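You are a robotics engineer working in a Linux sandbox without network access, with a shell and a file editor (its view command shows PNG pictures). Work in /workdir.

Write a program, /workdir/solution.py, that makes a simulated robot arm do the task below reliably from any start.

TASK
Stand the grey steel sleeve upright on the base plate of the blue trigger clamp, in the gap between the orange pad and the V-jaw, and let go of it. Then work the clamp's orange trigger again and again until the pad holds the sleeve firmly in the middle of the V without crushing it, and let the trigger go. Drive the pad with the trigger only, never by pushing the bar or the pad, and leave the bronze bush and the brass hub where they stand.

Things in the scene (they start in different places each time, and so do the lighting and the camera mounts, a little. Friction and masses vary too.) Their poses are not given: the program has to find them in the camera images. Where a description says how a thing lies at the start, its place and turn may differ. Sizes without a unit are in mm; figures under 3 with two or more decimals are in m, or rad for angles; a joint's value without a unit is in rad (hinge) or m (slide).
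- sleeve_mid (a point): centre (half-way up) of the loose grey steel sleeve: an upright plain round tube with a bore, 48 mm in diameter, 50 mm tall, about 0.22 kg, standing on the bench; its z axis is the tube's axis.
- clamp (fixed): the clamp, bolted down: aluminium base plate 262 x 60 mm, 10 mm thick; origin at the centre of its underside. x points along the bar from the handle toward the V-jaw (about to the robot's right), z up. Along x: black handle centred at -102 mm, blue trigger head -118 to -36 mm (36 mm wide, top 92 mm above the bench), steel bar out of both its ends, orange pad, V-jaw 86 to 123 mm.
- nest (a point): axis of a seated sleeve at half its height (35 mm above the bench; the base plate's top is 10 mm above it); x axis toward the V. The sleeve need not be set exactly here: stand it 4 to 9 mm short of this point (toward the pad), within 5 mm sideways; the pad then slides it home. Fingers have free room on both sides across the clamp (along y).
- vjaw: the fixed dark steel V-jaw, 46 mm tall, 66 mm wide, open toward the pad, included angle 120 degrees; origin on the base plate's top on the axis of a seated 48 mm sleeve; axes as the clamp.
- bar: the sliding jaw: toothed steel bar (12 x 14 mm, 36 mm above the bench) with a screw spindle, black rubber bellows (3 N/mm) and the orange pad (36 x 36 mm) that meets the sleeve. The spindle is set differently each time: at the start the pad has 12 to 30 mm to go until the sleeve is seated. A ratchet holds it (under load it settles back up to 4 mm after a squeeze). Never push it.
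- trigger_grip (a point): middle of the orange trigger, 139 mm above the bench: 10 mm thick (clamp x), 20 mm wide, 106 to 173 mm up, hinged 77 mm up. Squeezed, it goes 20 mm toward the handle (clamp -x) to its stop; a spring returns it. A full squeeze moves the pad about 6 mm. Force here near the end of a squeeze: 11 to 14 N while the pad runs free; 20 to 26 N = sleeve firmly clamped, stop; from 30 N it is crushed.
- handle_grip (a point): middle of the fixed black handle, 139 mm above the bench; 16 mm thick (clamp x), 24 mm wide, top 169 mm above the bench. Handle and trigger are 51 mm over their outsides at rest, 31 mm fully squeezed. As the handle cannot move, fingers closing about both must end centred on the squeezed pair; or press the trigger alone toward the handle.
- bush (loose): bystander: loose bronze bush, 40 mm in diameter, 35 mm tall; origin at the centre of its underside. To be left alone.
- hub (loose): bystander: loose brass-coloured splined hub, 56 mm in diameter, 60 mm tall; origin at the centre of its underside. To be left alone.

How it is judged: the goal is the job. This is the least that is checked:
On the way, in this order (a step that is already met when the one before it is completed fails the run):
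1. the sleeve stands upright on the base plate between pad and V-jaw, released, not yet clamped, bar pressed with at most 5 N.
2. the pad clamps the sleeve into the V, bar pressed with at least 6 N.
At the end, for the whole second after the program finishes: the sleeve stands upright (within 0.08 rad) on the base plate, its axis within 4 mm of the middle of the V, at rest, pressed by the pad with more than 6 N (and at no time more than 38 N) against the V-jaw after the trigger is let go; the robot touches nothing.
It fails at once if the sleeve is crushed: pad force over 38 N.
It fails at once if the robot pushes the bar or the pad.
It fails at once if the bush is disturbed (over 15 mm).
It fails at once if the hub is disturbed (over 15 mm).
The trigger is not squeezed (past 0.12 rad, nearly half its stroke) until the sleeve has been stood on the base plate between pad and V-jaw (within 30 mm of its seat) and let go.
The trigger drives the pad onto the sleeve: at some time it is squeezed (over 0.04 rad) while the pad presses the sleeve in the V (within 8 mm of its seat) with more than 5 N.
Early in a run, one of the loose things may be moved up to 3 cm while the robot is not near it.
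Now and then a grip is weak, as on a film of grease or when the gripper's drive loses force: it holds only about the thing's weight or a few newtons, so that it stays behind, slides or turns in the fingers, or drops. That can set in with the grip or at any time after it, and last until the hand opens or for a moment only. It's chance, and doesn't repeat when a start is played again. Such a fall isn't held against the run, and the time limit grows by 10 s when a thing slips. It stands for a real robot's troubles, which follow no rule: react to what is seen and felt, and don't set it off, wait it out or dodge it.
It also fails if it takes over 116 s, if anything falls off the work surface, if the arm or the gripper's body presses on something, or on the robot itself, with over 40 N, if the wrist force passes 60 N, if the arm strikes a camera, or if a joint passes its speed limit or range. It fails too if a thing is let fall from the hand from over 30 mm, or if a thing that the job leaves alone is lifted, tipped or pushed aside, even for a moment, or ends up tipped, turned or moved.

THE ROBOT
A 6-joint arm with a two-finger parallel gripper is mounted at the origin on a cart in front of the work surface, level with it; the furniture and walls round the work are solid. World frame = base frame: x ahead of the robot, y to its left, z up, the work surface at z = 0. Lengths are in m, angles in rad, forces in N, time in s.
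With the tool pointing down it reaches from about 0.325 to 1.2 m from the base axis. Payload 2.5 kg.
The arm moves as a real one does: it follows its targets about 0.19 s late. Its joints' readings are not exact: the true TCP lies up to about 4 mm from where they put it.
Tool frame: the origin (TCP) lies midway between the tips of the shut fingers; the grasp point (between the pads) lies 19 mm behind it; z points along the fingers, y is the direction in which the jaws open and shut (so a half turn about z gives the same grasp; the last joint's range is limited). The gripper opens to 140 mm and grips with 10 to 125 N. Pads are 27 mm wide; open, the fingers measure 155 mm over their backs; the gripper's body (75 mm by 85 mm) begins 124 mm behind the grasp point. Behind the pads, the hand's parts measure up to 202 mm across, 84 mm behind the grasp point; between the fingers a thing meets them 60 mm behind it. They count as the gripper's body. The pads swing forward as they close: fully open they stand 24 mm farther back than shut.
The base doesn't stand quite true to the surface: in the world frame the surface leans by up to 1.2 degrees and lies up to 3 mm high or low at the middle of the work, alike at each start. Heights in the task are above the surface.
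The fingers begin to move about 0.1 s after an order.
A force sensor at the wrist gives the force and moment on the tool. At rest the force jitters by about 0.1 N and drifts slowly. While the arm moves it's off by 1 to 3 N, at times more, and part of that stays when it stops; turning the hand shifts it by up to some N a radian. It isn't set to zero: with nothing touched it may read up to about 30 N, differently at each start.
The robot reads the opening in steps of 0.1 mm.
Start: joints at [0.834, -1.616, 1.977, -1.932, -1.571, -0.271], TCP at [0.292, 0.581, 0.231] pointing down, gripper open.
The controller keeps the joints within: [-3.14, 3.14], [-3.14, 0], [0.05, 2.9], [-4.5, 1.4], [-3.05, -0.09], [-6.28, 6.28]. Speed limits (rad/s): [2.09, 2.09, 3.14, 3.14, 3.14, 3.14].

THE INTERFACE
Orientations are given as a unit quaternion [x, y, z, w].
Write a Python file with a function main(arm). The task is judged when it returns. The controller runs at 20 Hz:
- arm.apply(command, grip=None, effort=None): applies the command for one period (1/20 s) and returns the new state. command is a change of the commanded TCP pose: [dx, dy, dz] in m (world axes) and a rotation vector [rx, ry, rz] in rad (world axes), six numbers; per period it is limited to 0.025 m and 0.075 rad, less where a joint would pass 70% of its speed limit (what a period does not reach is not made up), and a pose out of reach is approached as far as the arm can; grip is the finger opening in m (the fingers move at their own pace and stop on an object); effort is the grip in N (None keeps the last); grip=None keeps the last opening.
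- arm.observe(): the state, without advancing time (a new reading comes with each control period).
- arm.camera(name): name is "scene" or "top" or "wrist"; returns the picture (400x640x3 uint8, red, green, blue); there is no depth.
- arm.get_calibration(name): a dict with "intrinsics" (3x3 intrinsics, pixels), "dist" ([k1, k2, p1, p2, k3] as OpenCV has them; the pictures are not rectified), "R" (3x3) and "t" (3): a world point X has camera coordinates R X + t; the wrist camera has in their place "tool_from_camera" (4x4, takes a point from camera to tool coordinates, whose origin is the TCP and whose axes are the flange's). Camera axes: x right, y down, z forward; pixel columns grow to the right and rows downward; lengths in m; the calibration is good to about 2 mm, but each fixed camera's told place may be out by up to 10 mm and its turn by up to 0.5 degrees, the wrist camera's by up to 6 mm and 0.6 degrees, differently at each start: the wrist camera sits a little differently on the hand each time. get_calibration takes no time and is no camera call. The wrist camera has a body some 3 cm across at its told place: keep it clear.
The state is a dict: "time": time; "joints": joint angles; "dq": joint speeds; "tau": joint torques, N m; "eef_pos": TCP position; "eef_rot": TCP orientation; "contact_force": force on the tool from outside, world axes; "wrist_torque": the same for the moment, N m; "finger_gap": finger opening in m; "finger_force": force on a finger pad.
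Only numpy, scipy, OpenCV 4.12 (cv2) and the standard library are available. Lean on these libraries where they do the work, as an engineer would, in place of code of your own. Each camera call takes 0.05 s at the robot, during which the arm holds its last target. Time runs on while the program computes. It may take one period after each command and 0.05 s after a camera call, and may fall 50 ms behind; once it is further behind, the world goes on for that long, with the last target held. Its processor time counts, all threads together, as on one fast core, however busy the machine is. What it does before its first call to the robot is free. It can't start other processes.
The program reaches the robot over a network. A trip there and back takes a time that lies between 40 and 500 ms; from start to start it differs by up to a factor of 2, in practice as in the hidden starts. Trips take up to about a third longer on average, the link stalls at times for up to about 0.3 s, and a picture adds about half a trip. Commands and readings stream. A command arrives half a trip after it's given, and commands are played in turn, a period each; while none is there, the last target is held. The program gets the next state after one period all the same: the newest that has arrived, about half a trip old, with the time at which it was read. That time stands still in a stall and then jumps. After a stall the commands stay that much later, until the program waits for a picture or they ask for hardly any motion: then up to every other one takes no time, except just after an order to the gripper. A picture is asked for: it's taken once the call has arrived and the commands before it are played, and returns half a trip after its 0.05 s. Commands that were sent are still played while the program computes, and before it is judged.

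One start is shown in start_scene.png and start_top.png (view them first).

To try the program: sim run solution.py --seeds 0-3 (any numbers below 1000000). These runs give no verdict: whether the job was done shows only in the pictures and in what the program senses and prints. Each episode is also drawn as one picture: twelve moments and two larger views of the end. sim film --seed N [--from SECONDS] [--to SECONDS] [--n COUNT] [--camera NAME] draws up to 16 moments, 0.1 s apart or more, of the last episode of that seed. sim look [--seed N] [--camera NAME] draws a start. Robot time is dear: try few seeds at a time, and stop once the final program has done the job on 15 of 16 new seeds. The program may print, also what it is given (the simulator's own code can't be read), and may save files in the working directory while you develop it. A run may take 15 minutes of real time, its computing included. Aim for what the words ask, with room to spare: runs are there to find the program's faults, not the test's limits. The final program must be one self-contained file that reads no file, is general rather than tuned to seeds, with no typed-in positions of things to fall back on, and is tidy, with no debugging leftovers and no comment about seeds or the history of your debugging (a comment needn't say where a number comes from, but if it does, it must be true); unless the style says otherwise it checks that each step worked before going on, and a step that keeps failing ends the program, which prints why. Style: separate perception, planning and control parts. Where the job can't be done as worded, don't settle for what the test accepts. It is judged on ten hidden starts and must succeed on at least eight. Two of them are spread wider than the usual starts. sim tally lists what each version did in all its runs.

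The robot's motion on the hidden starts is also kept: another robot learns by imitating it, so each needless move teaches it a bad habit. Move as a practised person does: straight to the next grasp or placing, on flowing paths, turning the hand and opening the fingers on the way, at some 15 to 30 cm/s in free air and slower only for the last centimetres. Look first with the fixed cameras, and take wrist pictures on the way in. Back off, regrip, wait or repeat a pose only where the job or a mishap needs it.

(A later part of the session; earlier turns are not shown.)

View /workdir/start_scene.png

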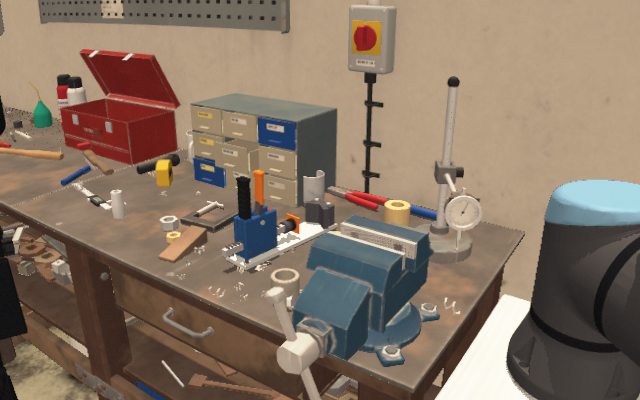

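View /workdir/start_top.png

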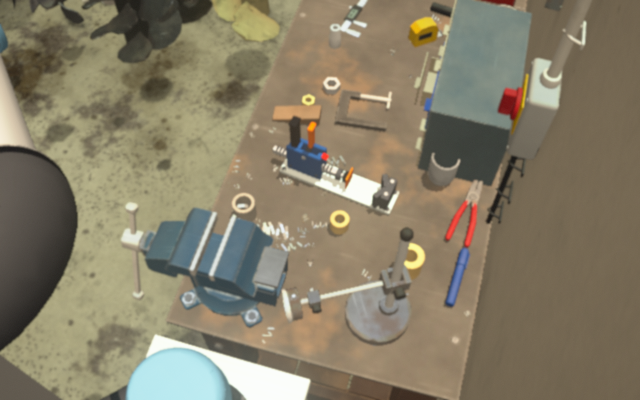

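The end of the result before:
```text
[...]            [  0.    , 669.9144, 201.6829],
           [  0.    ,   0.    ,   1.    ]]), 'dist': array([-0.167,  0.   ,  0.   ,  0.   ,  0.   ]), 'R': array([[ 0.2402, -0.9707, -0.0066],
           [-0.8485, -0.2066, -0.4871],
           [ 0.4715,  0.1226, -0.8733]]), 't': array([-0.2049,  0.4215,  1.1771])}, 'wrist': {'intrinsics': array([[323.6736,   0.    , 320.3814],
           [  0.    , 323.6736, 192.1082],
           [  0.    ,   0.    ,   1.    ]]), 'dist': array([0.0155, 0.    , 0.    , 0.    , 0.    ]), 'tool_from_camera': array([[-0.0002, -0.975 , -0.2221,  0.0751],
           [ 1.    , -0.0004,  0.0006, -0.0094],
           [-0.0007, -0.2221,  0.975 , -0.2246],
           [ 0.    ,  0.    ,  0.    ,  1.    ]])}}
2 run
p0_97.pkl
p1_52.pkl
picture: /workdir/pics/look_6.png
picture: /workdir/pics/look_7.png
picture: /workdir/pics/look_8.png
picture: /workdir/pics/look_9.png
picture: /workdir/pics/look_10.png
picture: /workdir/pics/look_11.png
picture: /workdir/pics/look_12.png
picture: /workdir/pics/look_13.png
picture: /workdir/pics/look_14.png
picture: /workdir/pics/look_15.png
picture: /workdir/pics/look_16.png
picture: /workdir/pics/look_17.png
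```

```bash
cd /workdir; python3 -c "
import cv2,numpy as np
ims=[cv2.resize(cv2.imread('pics/look_%d.png'%i)[60:360,180:500],None,fx=1.5,fy=1.5,interpolation=cv2.INTER_CUBIC) for i in range(6,18)]
cv2.imwrite('dev/m.png',np.vstack([np.hstack(ims[i:i+4]) for i in (0,4,8)]))
import pickle
d=pickle.load(open('data/p0_97.pkl','rb'))
for n in ('scene','top'):
  c=d['cal'][n];print(n,-c['R'].T@c['t'])
print(np.abs(d['img']['top'][...,::-1].astype(int)-cv2.imread('pics/look_6.png')).mean())
"
```

View /workdir/dev/m.png

```text
scene [-0.01237424  0.6872105   0.4765553 ]
top [-0.14813721 -0.25611949  1.23190135]
30.48214453125
```

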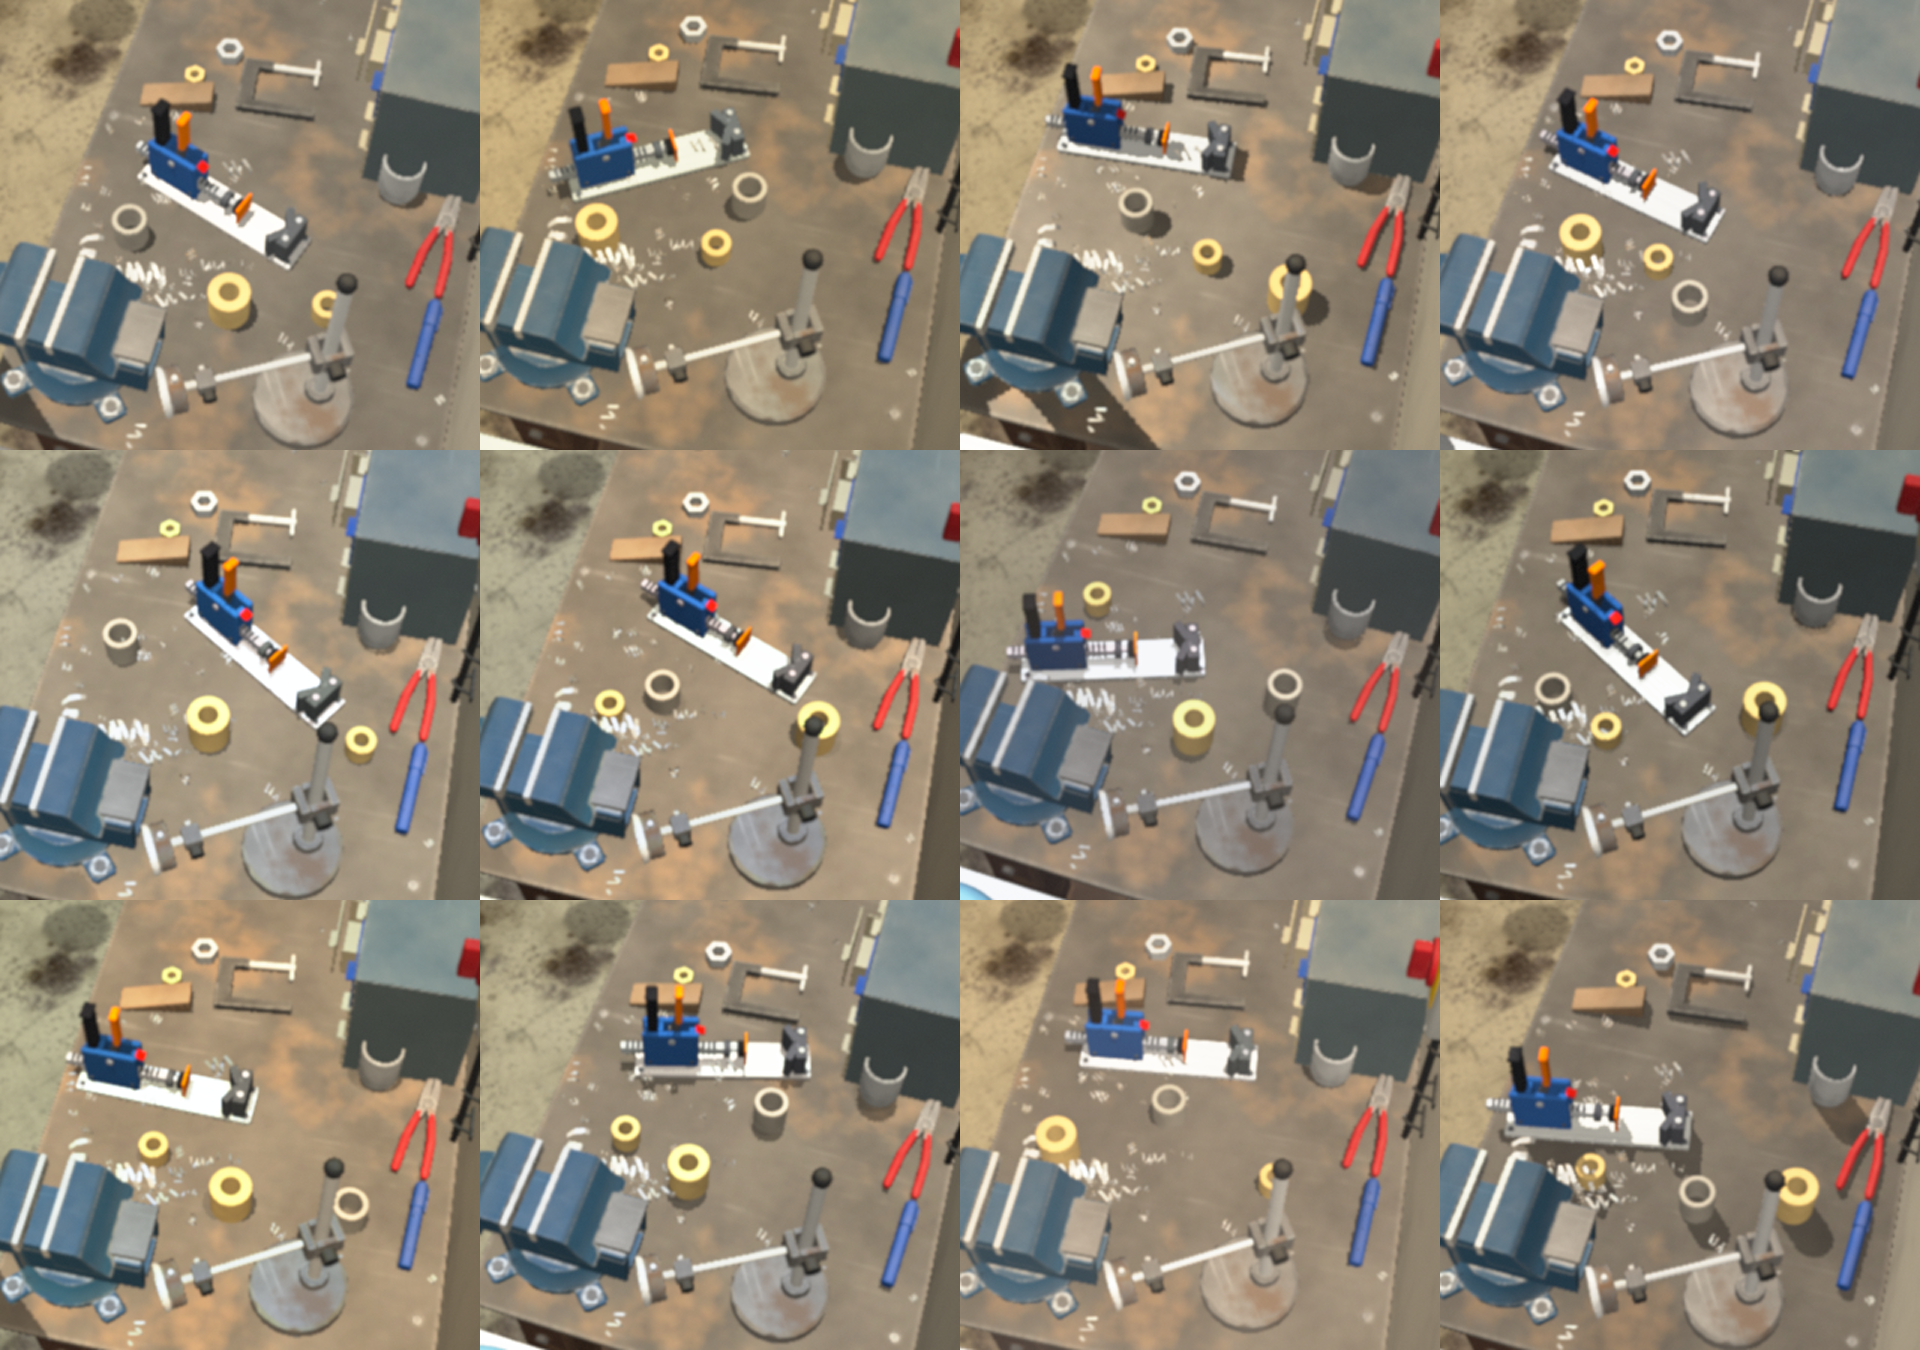

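```bash
cd /workdir; python3 -c "
import cv2,numpy as np,pickle
r=[]
for f in ('p0_97','p1_52'):
  d=pickle.load(open('data/%s.pkl'%f,'rb'))
  r.append(np.hstack([d['img'][n][...,::-1] for n in ('scene','top','wrist')]))
r.append(np.hstack([cv2.imread('pics/look_%d.png'%i) for i in (1,6,7)]))
cv2.imwrite('dev/m.png',np.vstack(r))
"; ls pics
```

View /workdir/dev/m.png

```text
look_1.png
look_10.png
look_11.png
look_12.png
look_13.png
look_14.png
look_15.png
look_16.png
look_17.png
look_2.png
look_3.png
look_4.png
look_5.png
look_6.png
look_7.png
look_8.png
look_9.png
```

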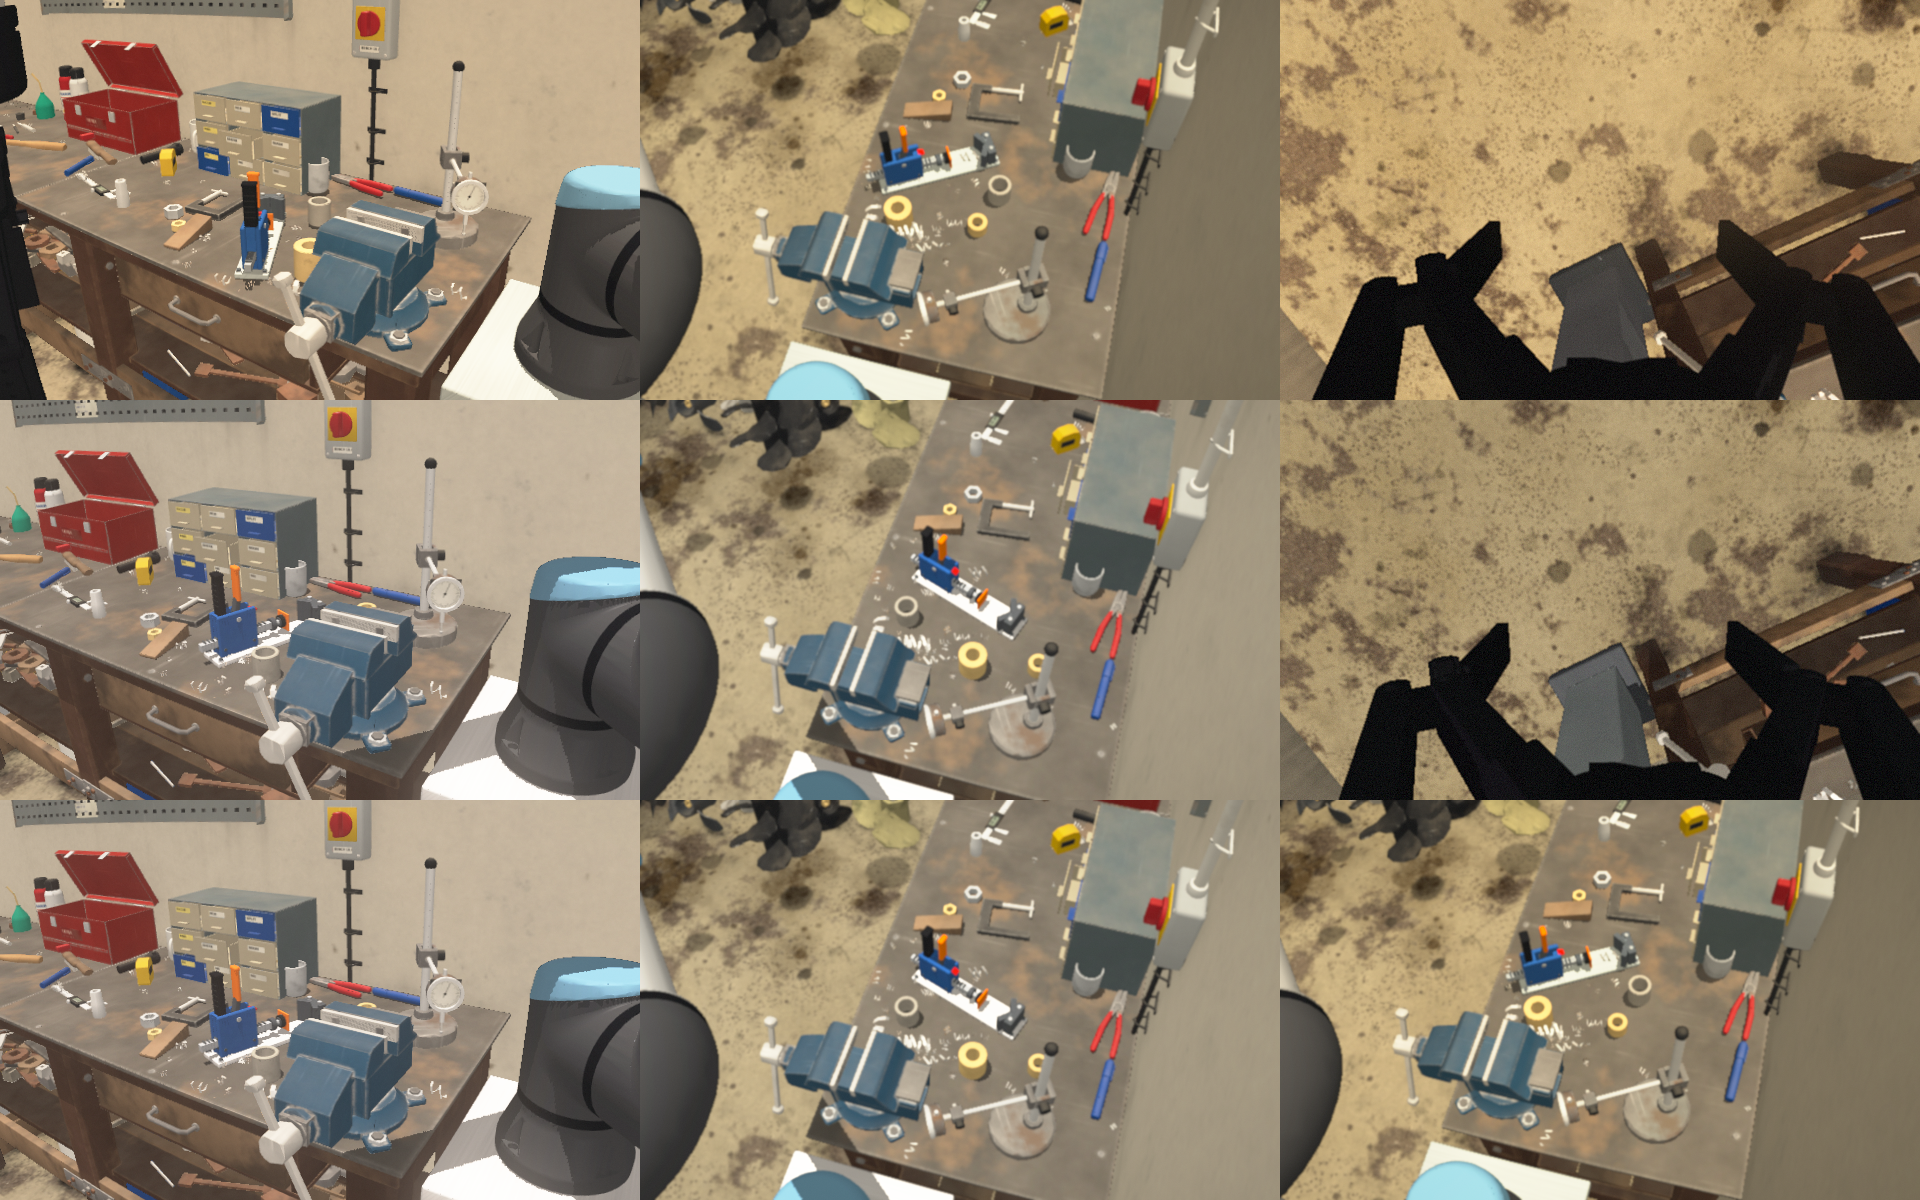

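```bash
cd /workdir; mv data/p0_97.pkl data/s1.pkl; mv data/p1_52.pkl data/s0.pkl; cat > dev/u.py <<'E'
import cv2,numpy as np,pickle
np.set_printoptions(precision=4,suppress=True,linewidth=150)
def proj(c,X):
    return cv2.projectPoints(np.asarray(X,float).reshape(-1,3),cv2.Rodrigues(c['R'])[0],c['t'],c['intrinsics'],c['dist'])[0].reshape(-1,2)
def ray(c,p):
    n=cv2.undistortPoints(np.float64(p).reshape(1,1,2),c['intrinsics'],c['dist']).ravel()
    d=c['R'].T@np.r_[n,1];return -c['R'].T@c['t'],d/np.linalg.norm(d)
def onz(c,p,z):
    o,d=ray(c,p);return o+d*(z-o[2])/d[2]
def tri(cs,ps):
    A=0;b=0
    for c,p in zip(cs,ps):
        o,d=ray(c,p);M=np.eye(3)-np.outer(d,d);A=A+M;b=b+M@o
    return np.linalg.solve(A,b)
E
cat > dev/a.py <<'E'
from u import *
d=pickle.load(open('../data/s0.pkl','rb'))
c=d['cal']['top']
xs=np.arange(1.0,0.1,-.001);ys=np.arange(0.4,-.6,-.001)
Y,X=np.meshgrid(ys,xs)
p=proj(c,np.c_[X.ravel(),Y.ravel(),0*X.ravel()]).reshape(*X.shape,2).astype(np.float32)
im=cv2.remap(d['img']['top'][...,::-1],p[...,0],p[...,1],cv2.INTER_CUBIC)
for i in range(0,1000,100):
    cv2.line(im,(i,0),(i,900),(0,255,0));cv2.line(im,(0,i),(1000,i),(0,255,0))
    cv2.putText(im,'y%.1f'%(0.4-i/1000),(i+2,12),0,.4,(0,255,255));cv2.putText(im,'x%.1f'%(1-i/1000),(2,i-3),0,.4,(0,255,255))
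cv2.imwrite('m.png',im)
cv2.imwrite('m2.png',np.vstack([cv2.resize(d['img']['scene'][30:380,150:550,::-1],None,fx=3,fy=3,interpolation=cv2.INTER_CUBIC),cv2.resize(d['img']['top'][100:380,100:500,::-1],None,fx=3,fy=3,interpolation=cv2.INTER_CUBIC)]))
cs=[d['cal']['scene'],c]
print('knob',tri(cs,[(431,64),(411,249)]))
print('dial',tri(cs,[(446,194),(297,319)]))
print('trig',tri(cs,[(236,167),(303,138)]))
E
cd dev; python3 a.py
```

View /workdir/dev/m.png

View /workdir/dev/m2.png

```text
knob [ 0.3181 -0.2685  0.3356]
dial [ 0.2265 -0.1108  0.1551]
trig [ 0.5859 -0.0216  0.1689]
```

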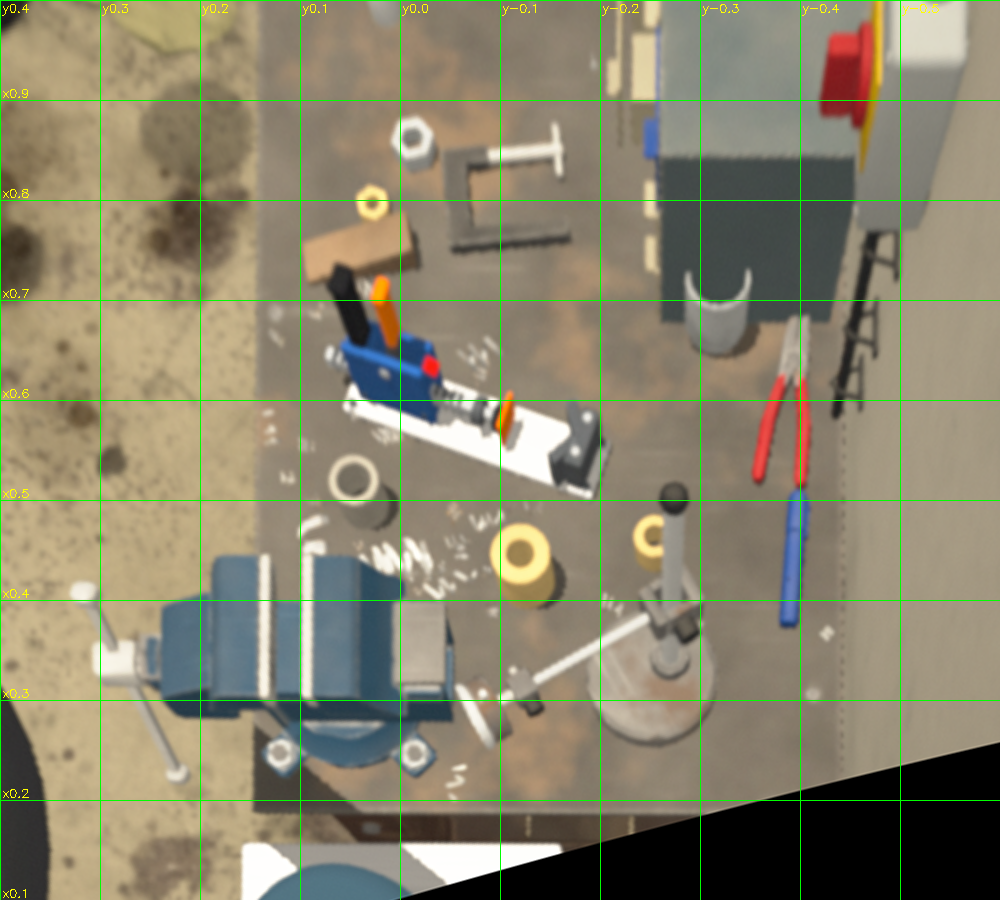

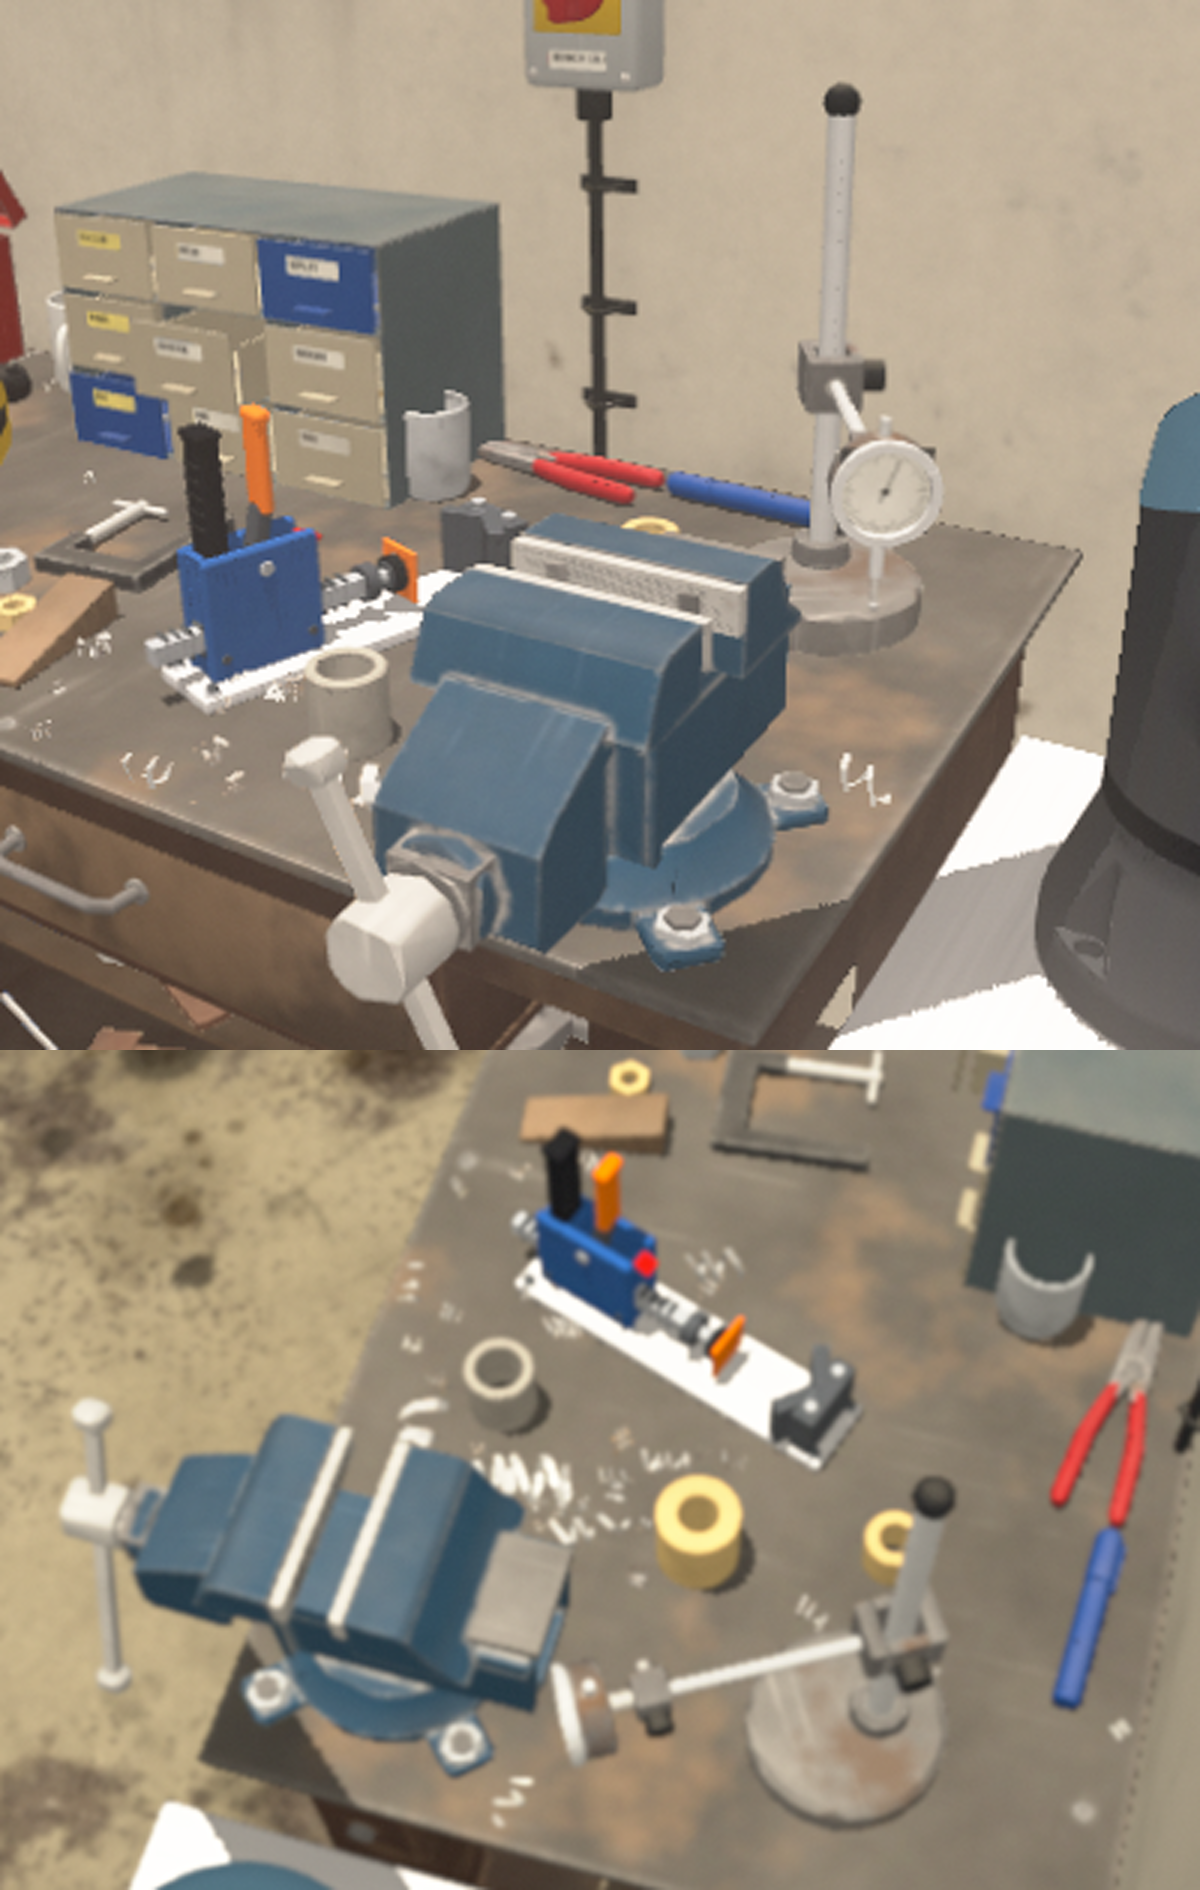

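```bash
cd /workdir; mkdir -p looks; time (for s in $(seq 0 79); do for c in top scene; do f=$(sim look --seed $s --camera $c | awk '{print $2}'); cp $f looks/${c}_$s.png; done; done); python3 -c "
import cv2,numpy as np
ims=[cv2.imread('looks/top_%d.png'%i)[90:330,200:490] for i in range(12,80)][:63]
for i,m in enumerate(ims): 
  m=ims[i]=m.copy();cv2.putText(m,str(i+12),(2,14),0,.5,(0,255,0))
cv2.imwrite('dev/m.png',np.vstack([np.hstack(ims[i:i+7]) for i in range(0,63,7)]))"
```

View /workdir/dev/m.png

```text

real	5m13.337s
user	0m4.022s
sys	0m1.044s
```

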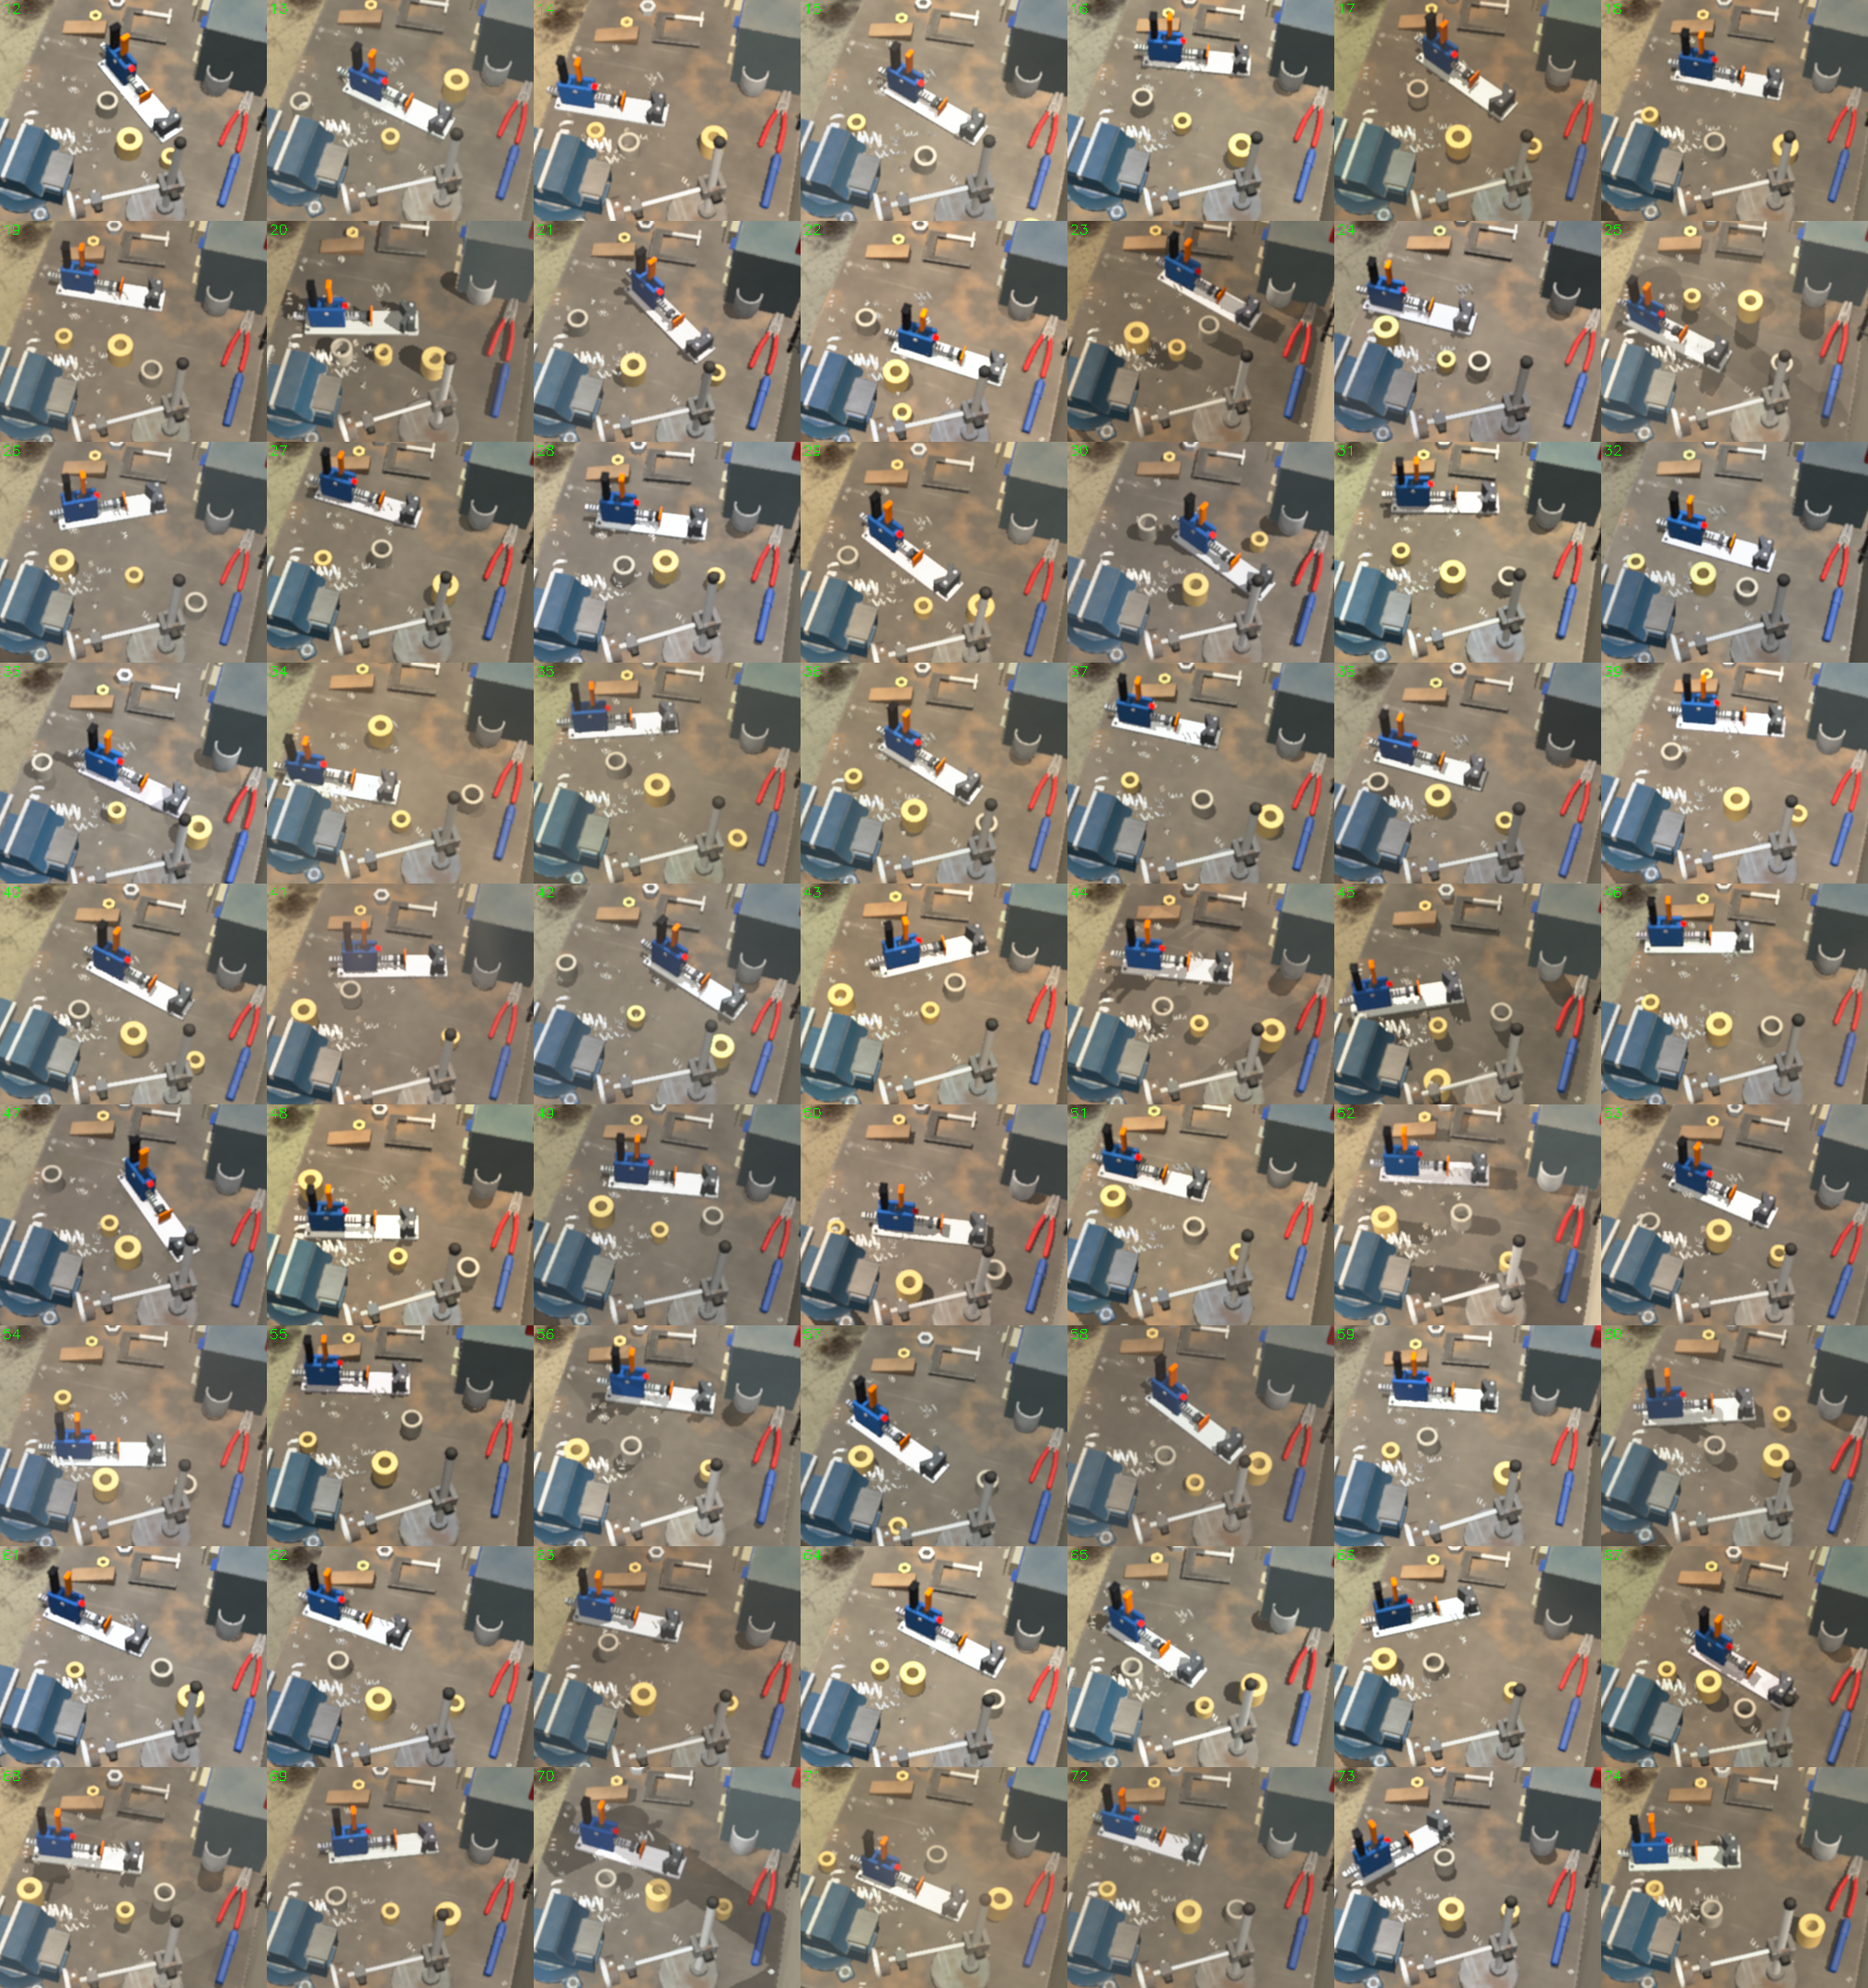

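```bash
cd /workdir; cat > dev/probe2.py <<'E'
import numpy as np, cv2, pickle
from scipy.spatial.transform import Rotation as Rot
def down(h): return Rot.from_euler('z',h,degrees=True)*Rot.from_euler('x',np.pi)
def main(arm):
    s=arm.observe(); st={'p':s['eef_pos'].copy(),'r':Rot.from_quat(s['eef_rot'])}
    log=[];pics=[]
    def step(p,r,g=None):
        s=arm.apply(np.r_[p-st['p'],(r*st['r'].inv()).as_rotvec()],grip=g);st['p']=p;st['r']=r;log.append((p,r.as_quat(),g,s))
    def go(p,r,g=None):
        p=np.array(p);p0=st['p'];r0=st['r'];w=(r*r0.inv()).as_rotvec()
        n=int(max(np.linalg.norm(p-p0)/.3*1.57,np.linalg.norm(w)/1.3*1.57,.7)*20)+1
        for i in range(1,n+1):
            u=.5-.5*np.cos(np.pi*i/n);step(p0+u*(p-p0),Rot.from_rotvec(u*w)*r0,g)
        for i in range(8):step(p,r)
        t=arm.observe();im=arm.camera('wrist');pics.append((im,t,arm.observe()))
    go([.493,.035,.25],down(71),.08)
    go([.547,-.145,.22],down(71))
    go([.547,-.145,.09],down(71))
    go([.547,-.145,.12],down(-19),.048)
    go([.547,-.145,.12],down(161),0.0)
    go([.57,-.08,.22],down(161),.10)
    go([.60,.01,.21],down(161))
    go([.60,.01,.21],down(71),.14)
    go([.60,.01,.21],down(-19),.03)
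    go([.52,-.06,.21],down(-19),.08)
    pickle.dump(dict(log=log,pics=pics,cal={n:arm.get_calibration(n) for n in ('scene','top','wrist')}),open('/workdir/data/survey.pkl','wb'))
E
sim run dev/probe2.py --seeds 0; cd dev; cat > a.py <<'E'
from u import *
d=pickle.load(open('../data/survey.pkl','rb'))
ims=[p[0][...,::-1] for p in d['pics']]+[np.zeros((400,640,3),np.uint8)]*2
cv2.imwrite('m.png',np.vstack([np.hstack(ims[i:i+3]) for i in range(0,12,3)]))
for p in d['pics']: print(p[1]['time'],p[2]['time'],p[1]['eef_pos'],p[2]['eef_pos'],p[2]['contact_force'],p[2]['finger_gap'])
for l in d['log'][60:125:2]: print(l[0],round(l[3]['time'],3),l[3]['eef_pos'],l[3]['contact_force'])
E
python3 a.py
```

View /workdir/dev/m.png

```text
seed 0: ran (25.05 s)
  peaks (forces smoothed over 0.04 s; joint_speed as a share of its limit): {'wrist_N': 1.35, 'joint_speed': 0.41}
seed 0 drawn, picture: /workdir/pics/film_3_0.png
1 run
3.375 3.6667 [0.4927 0.0359 0.25  ] [0.493 0.035 0.25 ] [  8.9933  18.1921 -30.3208] 0.079968
5.0917 5.4083 [ 0.5463 -0.1426  0.2204] [ 0.547  -0.1449  0.22  ] [  8.9701  18.278  -30.1903] 0.079968
6.5583 6.875 [ 0.5468 -0.1449  0.0926] [ 0.547  -0.145   0.0901] [  8.9777  18.0411 -30.0693] 0.079968
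9.1833 9.45 [ 0.547  -0.145   0.1199] [ 0.547 -0.145  0.12 ] [  9.7579  17.3545 -30.2721] 0.048008
13.7 14.05 [ 0.547 -0.145  0.12 ] [ 0.547 -0.145  0.12 ] [  8.1532  17.5368 -30.2415] 0.0
15.1833 15.4833 [ 0.5698 -0.0815  0.218 ] [ 0.57   -0.0801  0.2199] [  8.1425  17.4425 -30.0553] 0.09996
16.625 16.9333 [0.5993 0.0079 0.2102] [0.6    0.0099 0.21  ] [  8.4418  17.3457 -30.0278] 0.09996
19.2333 19.5917 [0.6  0.01 0.21] [0.6  0.01 0.21] [  8.9773  18.1184 -30.18  ] 0.13994399999999999
21.8667 22.15 [ 0.5963 -0.002   0.21  ] [ 0.596  -0.0032  0.21  ] [  9.5867  17.6611 -30.1756] 0.030056
23.3583 23.675 [ 0.5186 -0.071   0.2101] [ 0.516  -0.0732  0.21  ] [  9.6327  17.3537 -29.9485] 0.079968
[0.493 0.035 0.25 ] 2.975 [0.4852 0.0568 0.2493] [  9.293   17.5389 -30.1554]
[0.493 0.035 0.25 ] 3.075 [0.4885 0.0476 0.2496] [  9.3366  18.1327 -29.9875]
[0.493 0.035 0.25 ] 3.167 [0.4907 0.0416 0.2498] [  8.8524  17.696  -30.6   ]
[0.493 0.035 0.25 ] 3.275 [0.4921 0.0375 0.2499] [  9.2138  17.88   -30.1681]
[0.493 0.035 0.25 ] 3.375 [0.4927 0.0359 0.25  ] [  8.8909  17.8339 -30.3101]
[0.4943 0.0306 0.2493] 3.792 [0.493 0.035 0.25 ] [  8.9769  18.2484 -30.1804]
[0.4982 0.0178 0.2471] 3.883 [0.493 0.035 0.25 ] [  8.934   18.169  -30.2047]
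[ 0.5041 -0.0021  0.2438] 3.983 [0.4931 0.0346 0.25  ] [  8.7231  18.6815 -30.0092]
[ 0.5117 -0.0272  0.2396] 4.083 [0.494  0.0317 0.2495] [  8.7308  18.8335 -29.9561]
[ 0.52  -0.055  0.235] 4.192 [0.497  0.0223 0.2479] [  8.9666  18.7108 -29.8831]
[ 0.5283 -0.0828  0.2304] 4.292 [0.5016 0.0074 0.2455] [  8.4567  19.2717 -30.0052]
[ 0.5359 -0.1079  0.2262] 4.392 [ 0.508  -0.013   0.2421] [  8.2432  19.4899 -30.1957]
[ 0.5418 -0.1278  0.2229] 4.492 [ 0.5156 -0.0376  0.238 ] [  9.02    19.1584 -30.5485]
[ 0.5457 -0.1406  0.2207] 4.583 [ 0.523  -0.0619  0.234 ] [  9.3886  17.9524 -30.4597]
[ 0.547 -0.145  0.22 ] 4.692 [ 0.5313 -0.0897  0.2293] [  8.7368  16.7031 -30.01  ]
[ 0.547 -0.145  0.22 ] 4.775 [ 0.5368 -0.1087  0.2262] [  8.8626  16.5458 -30.158 ]
[ 0.547 -0.145  0.22 ] 4.883 [ 0.5421 -0.1273  0.223 ] [  9.5673  16.7051 -30.008 ]
[ 0.547 -0.145  0.22 ] 4.992 [ 0.5451 -0.1383  0.2211] [  9.8447  17.0593 -30.243 ]
[ 0.547 -0.145  0.22 ] 5.092 [ 0.5463 -0.1426  0.2204] [  9.0972  17.8475 -30.5346]
[ 0.547  -0.145   0.2144] 5.508 [ 0.547 -0.145  0.22 ] [  8.9848  18.1449 -30.0079]
[ 0.547  -0.145   0.1985] 5.608 [ 0.547 -0.145  0.22 ] [  9.0863  18.2455 -30.0116]
[ 0.547  -0.145   0.1751] 5.708 [ 0.547  -0.145   0.2196] [  9.1404  17.9429 -29.5414]
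[ 0.547  -0.145   0.1482] 5.775 [ 0.5472 -0.1451  0.218 ] [  9.1462  17.8812 -28.787 ]
[ 0.547  -0.145   0.1225] 5.908 [ 0.5474 -0.1452  0.2056] [  9.3028  17.8144 -28.5772]
[ 0.547  -0.145   0.1024] 6.0 [ 0.5476 -0.1454  0.1894] [  9.884  18.584 -28.489]
[ 0.547  -0.145   0.0914] 6.1 [ 0.5477 -0.1454  0.1664] [  9.416   18.5772 -29.2814]
[ 0.547 -0.145  0.09 ] 6.208 [ 0.5477 -0.1454  0.1396] [  8.4274  17.6699 -30.222 ]
[ 0.547 -0.145  0.09 ] 6.3 [ 0.5474 -0.1453  0.1191] [  8.3876  17.2955 -31.0078]
[ 0.547 -0.145  0.09 ] 6.408 [ 0.547 -0.145  0.102] [  8.9241  18.1379 -31.558 ]
[ 0.547 -0.145  0.09 ] 6.492 [ 0.5469 -0.1449  0.0953] [  8.7137  18.2025 -31.4302]
[ 0.547  -0.145   0.0901] 6.925 [ 0.547  -0.145   0.0901] [  8.9535  18.3715 -30.1957]
[ 0.547  -0.145   0.0905] 7.033 [ 0.547 -0.145  0.09 ] [  9.0977  18.0128 -30.0949]
[ 0.547  -0.145   0.0913] 7.133 [ 0.547 -0.145  0.09 ] [  8.872   18.1985 -30.1566]
```

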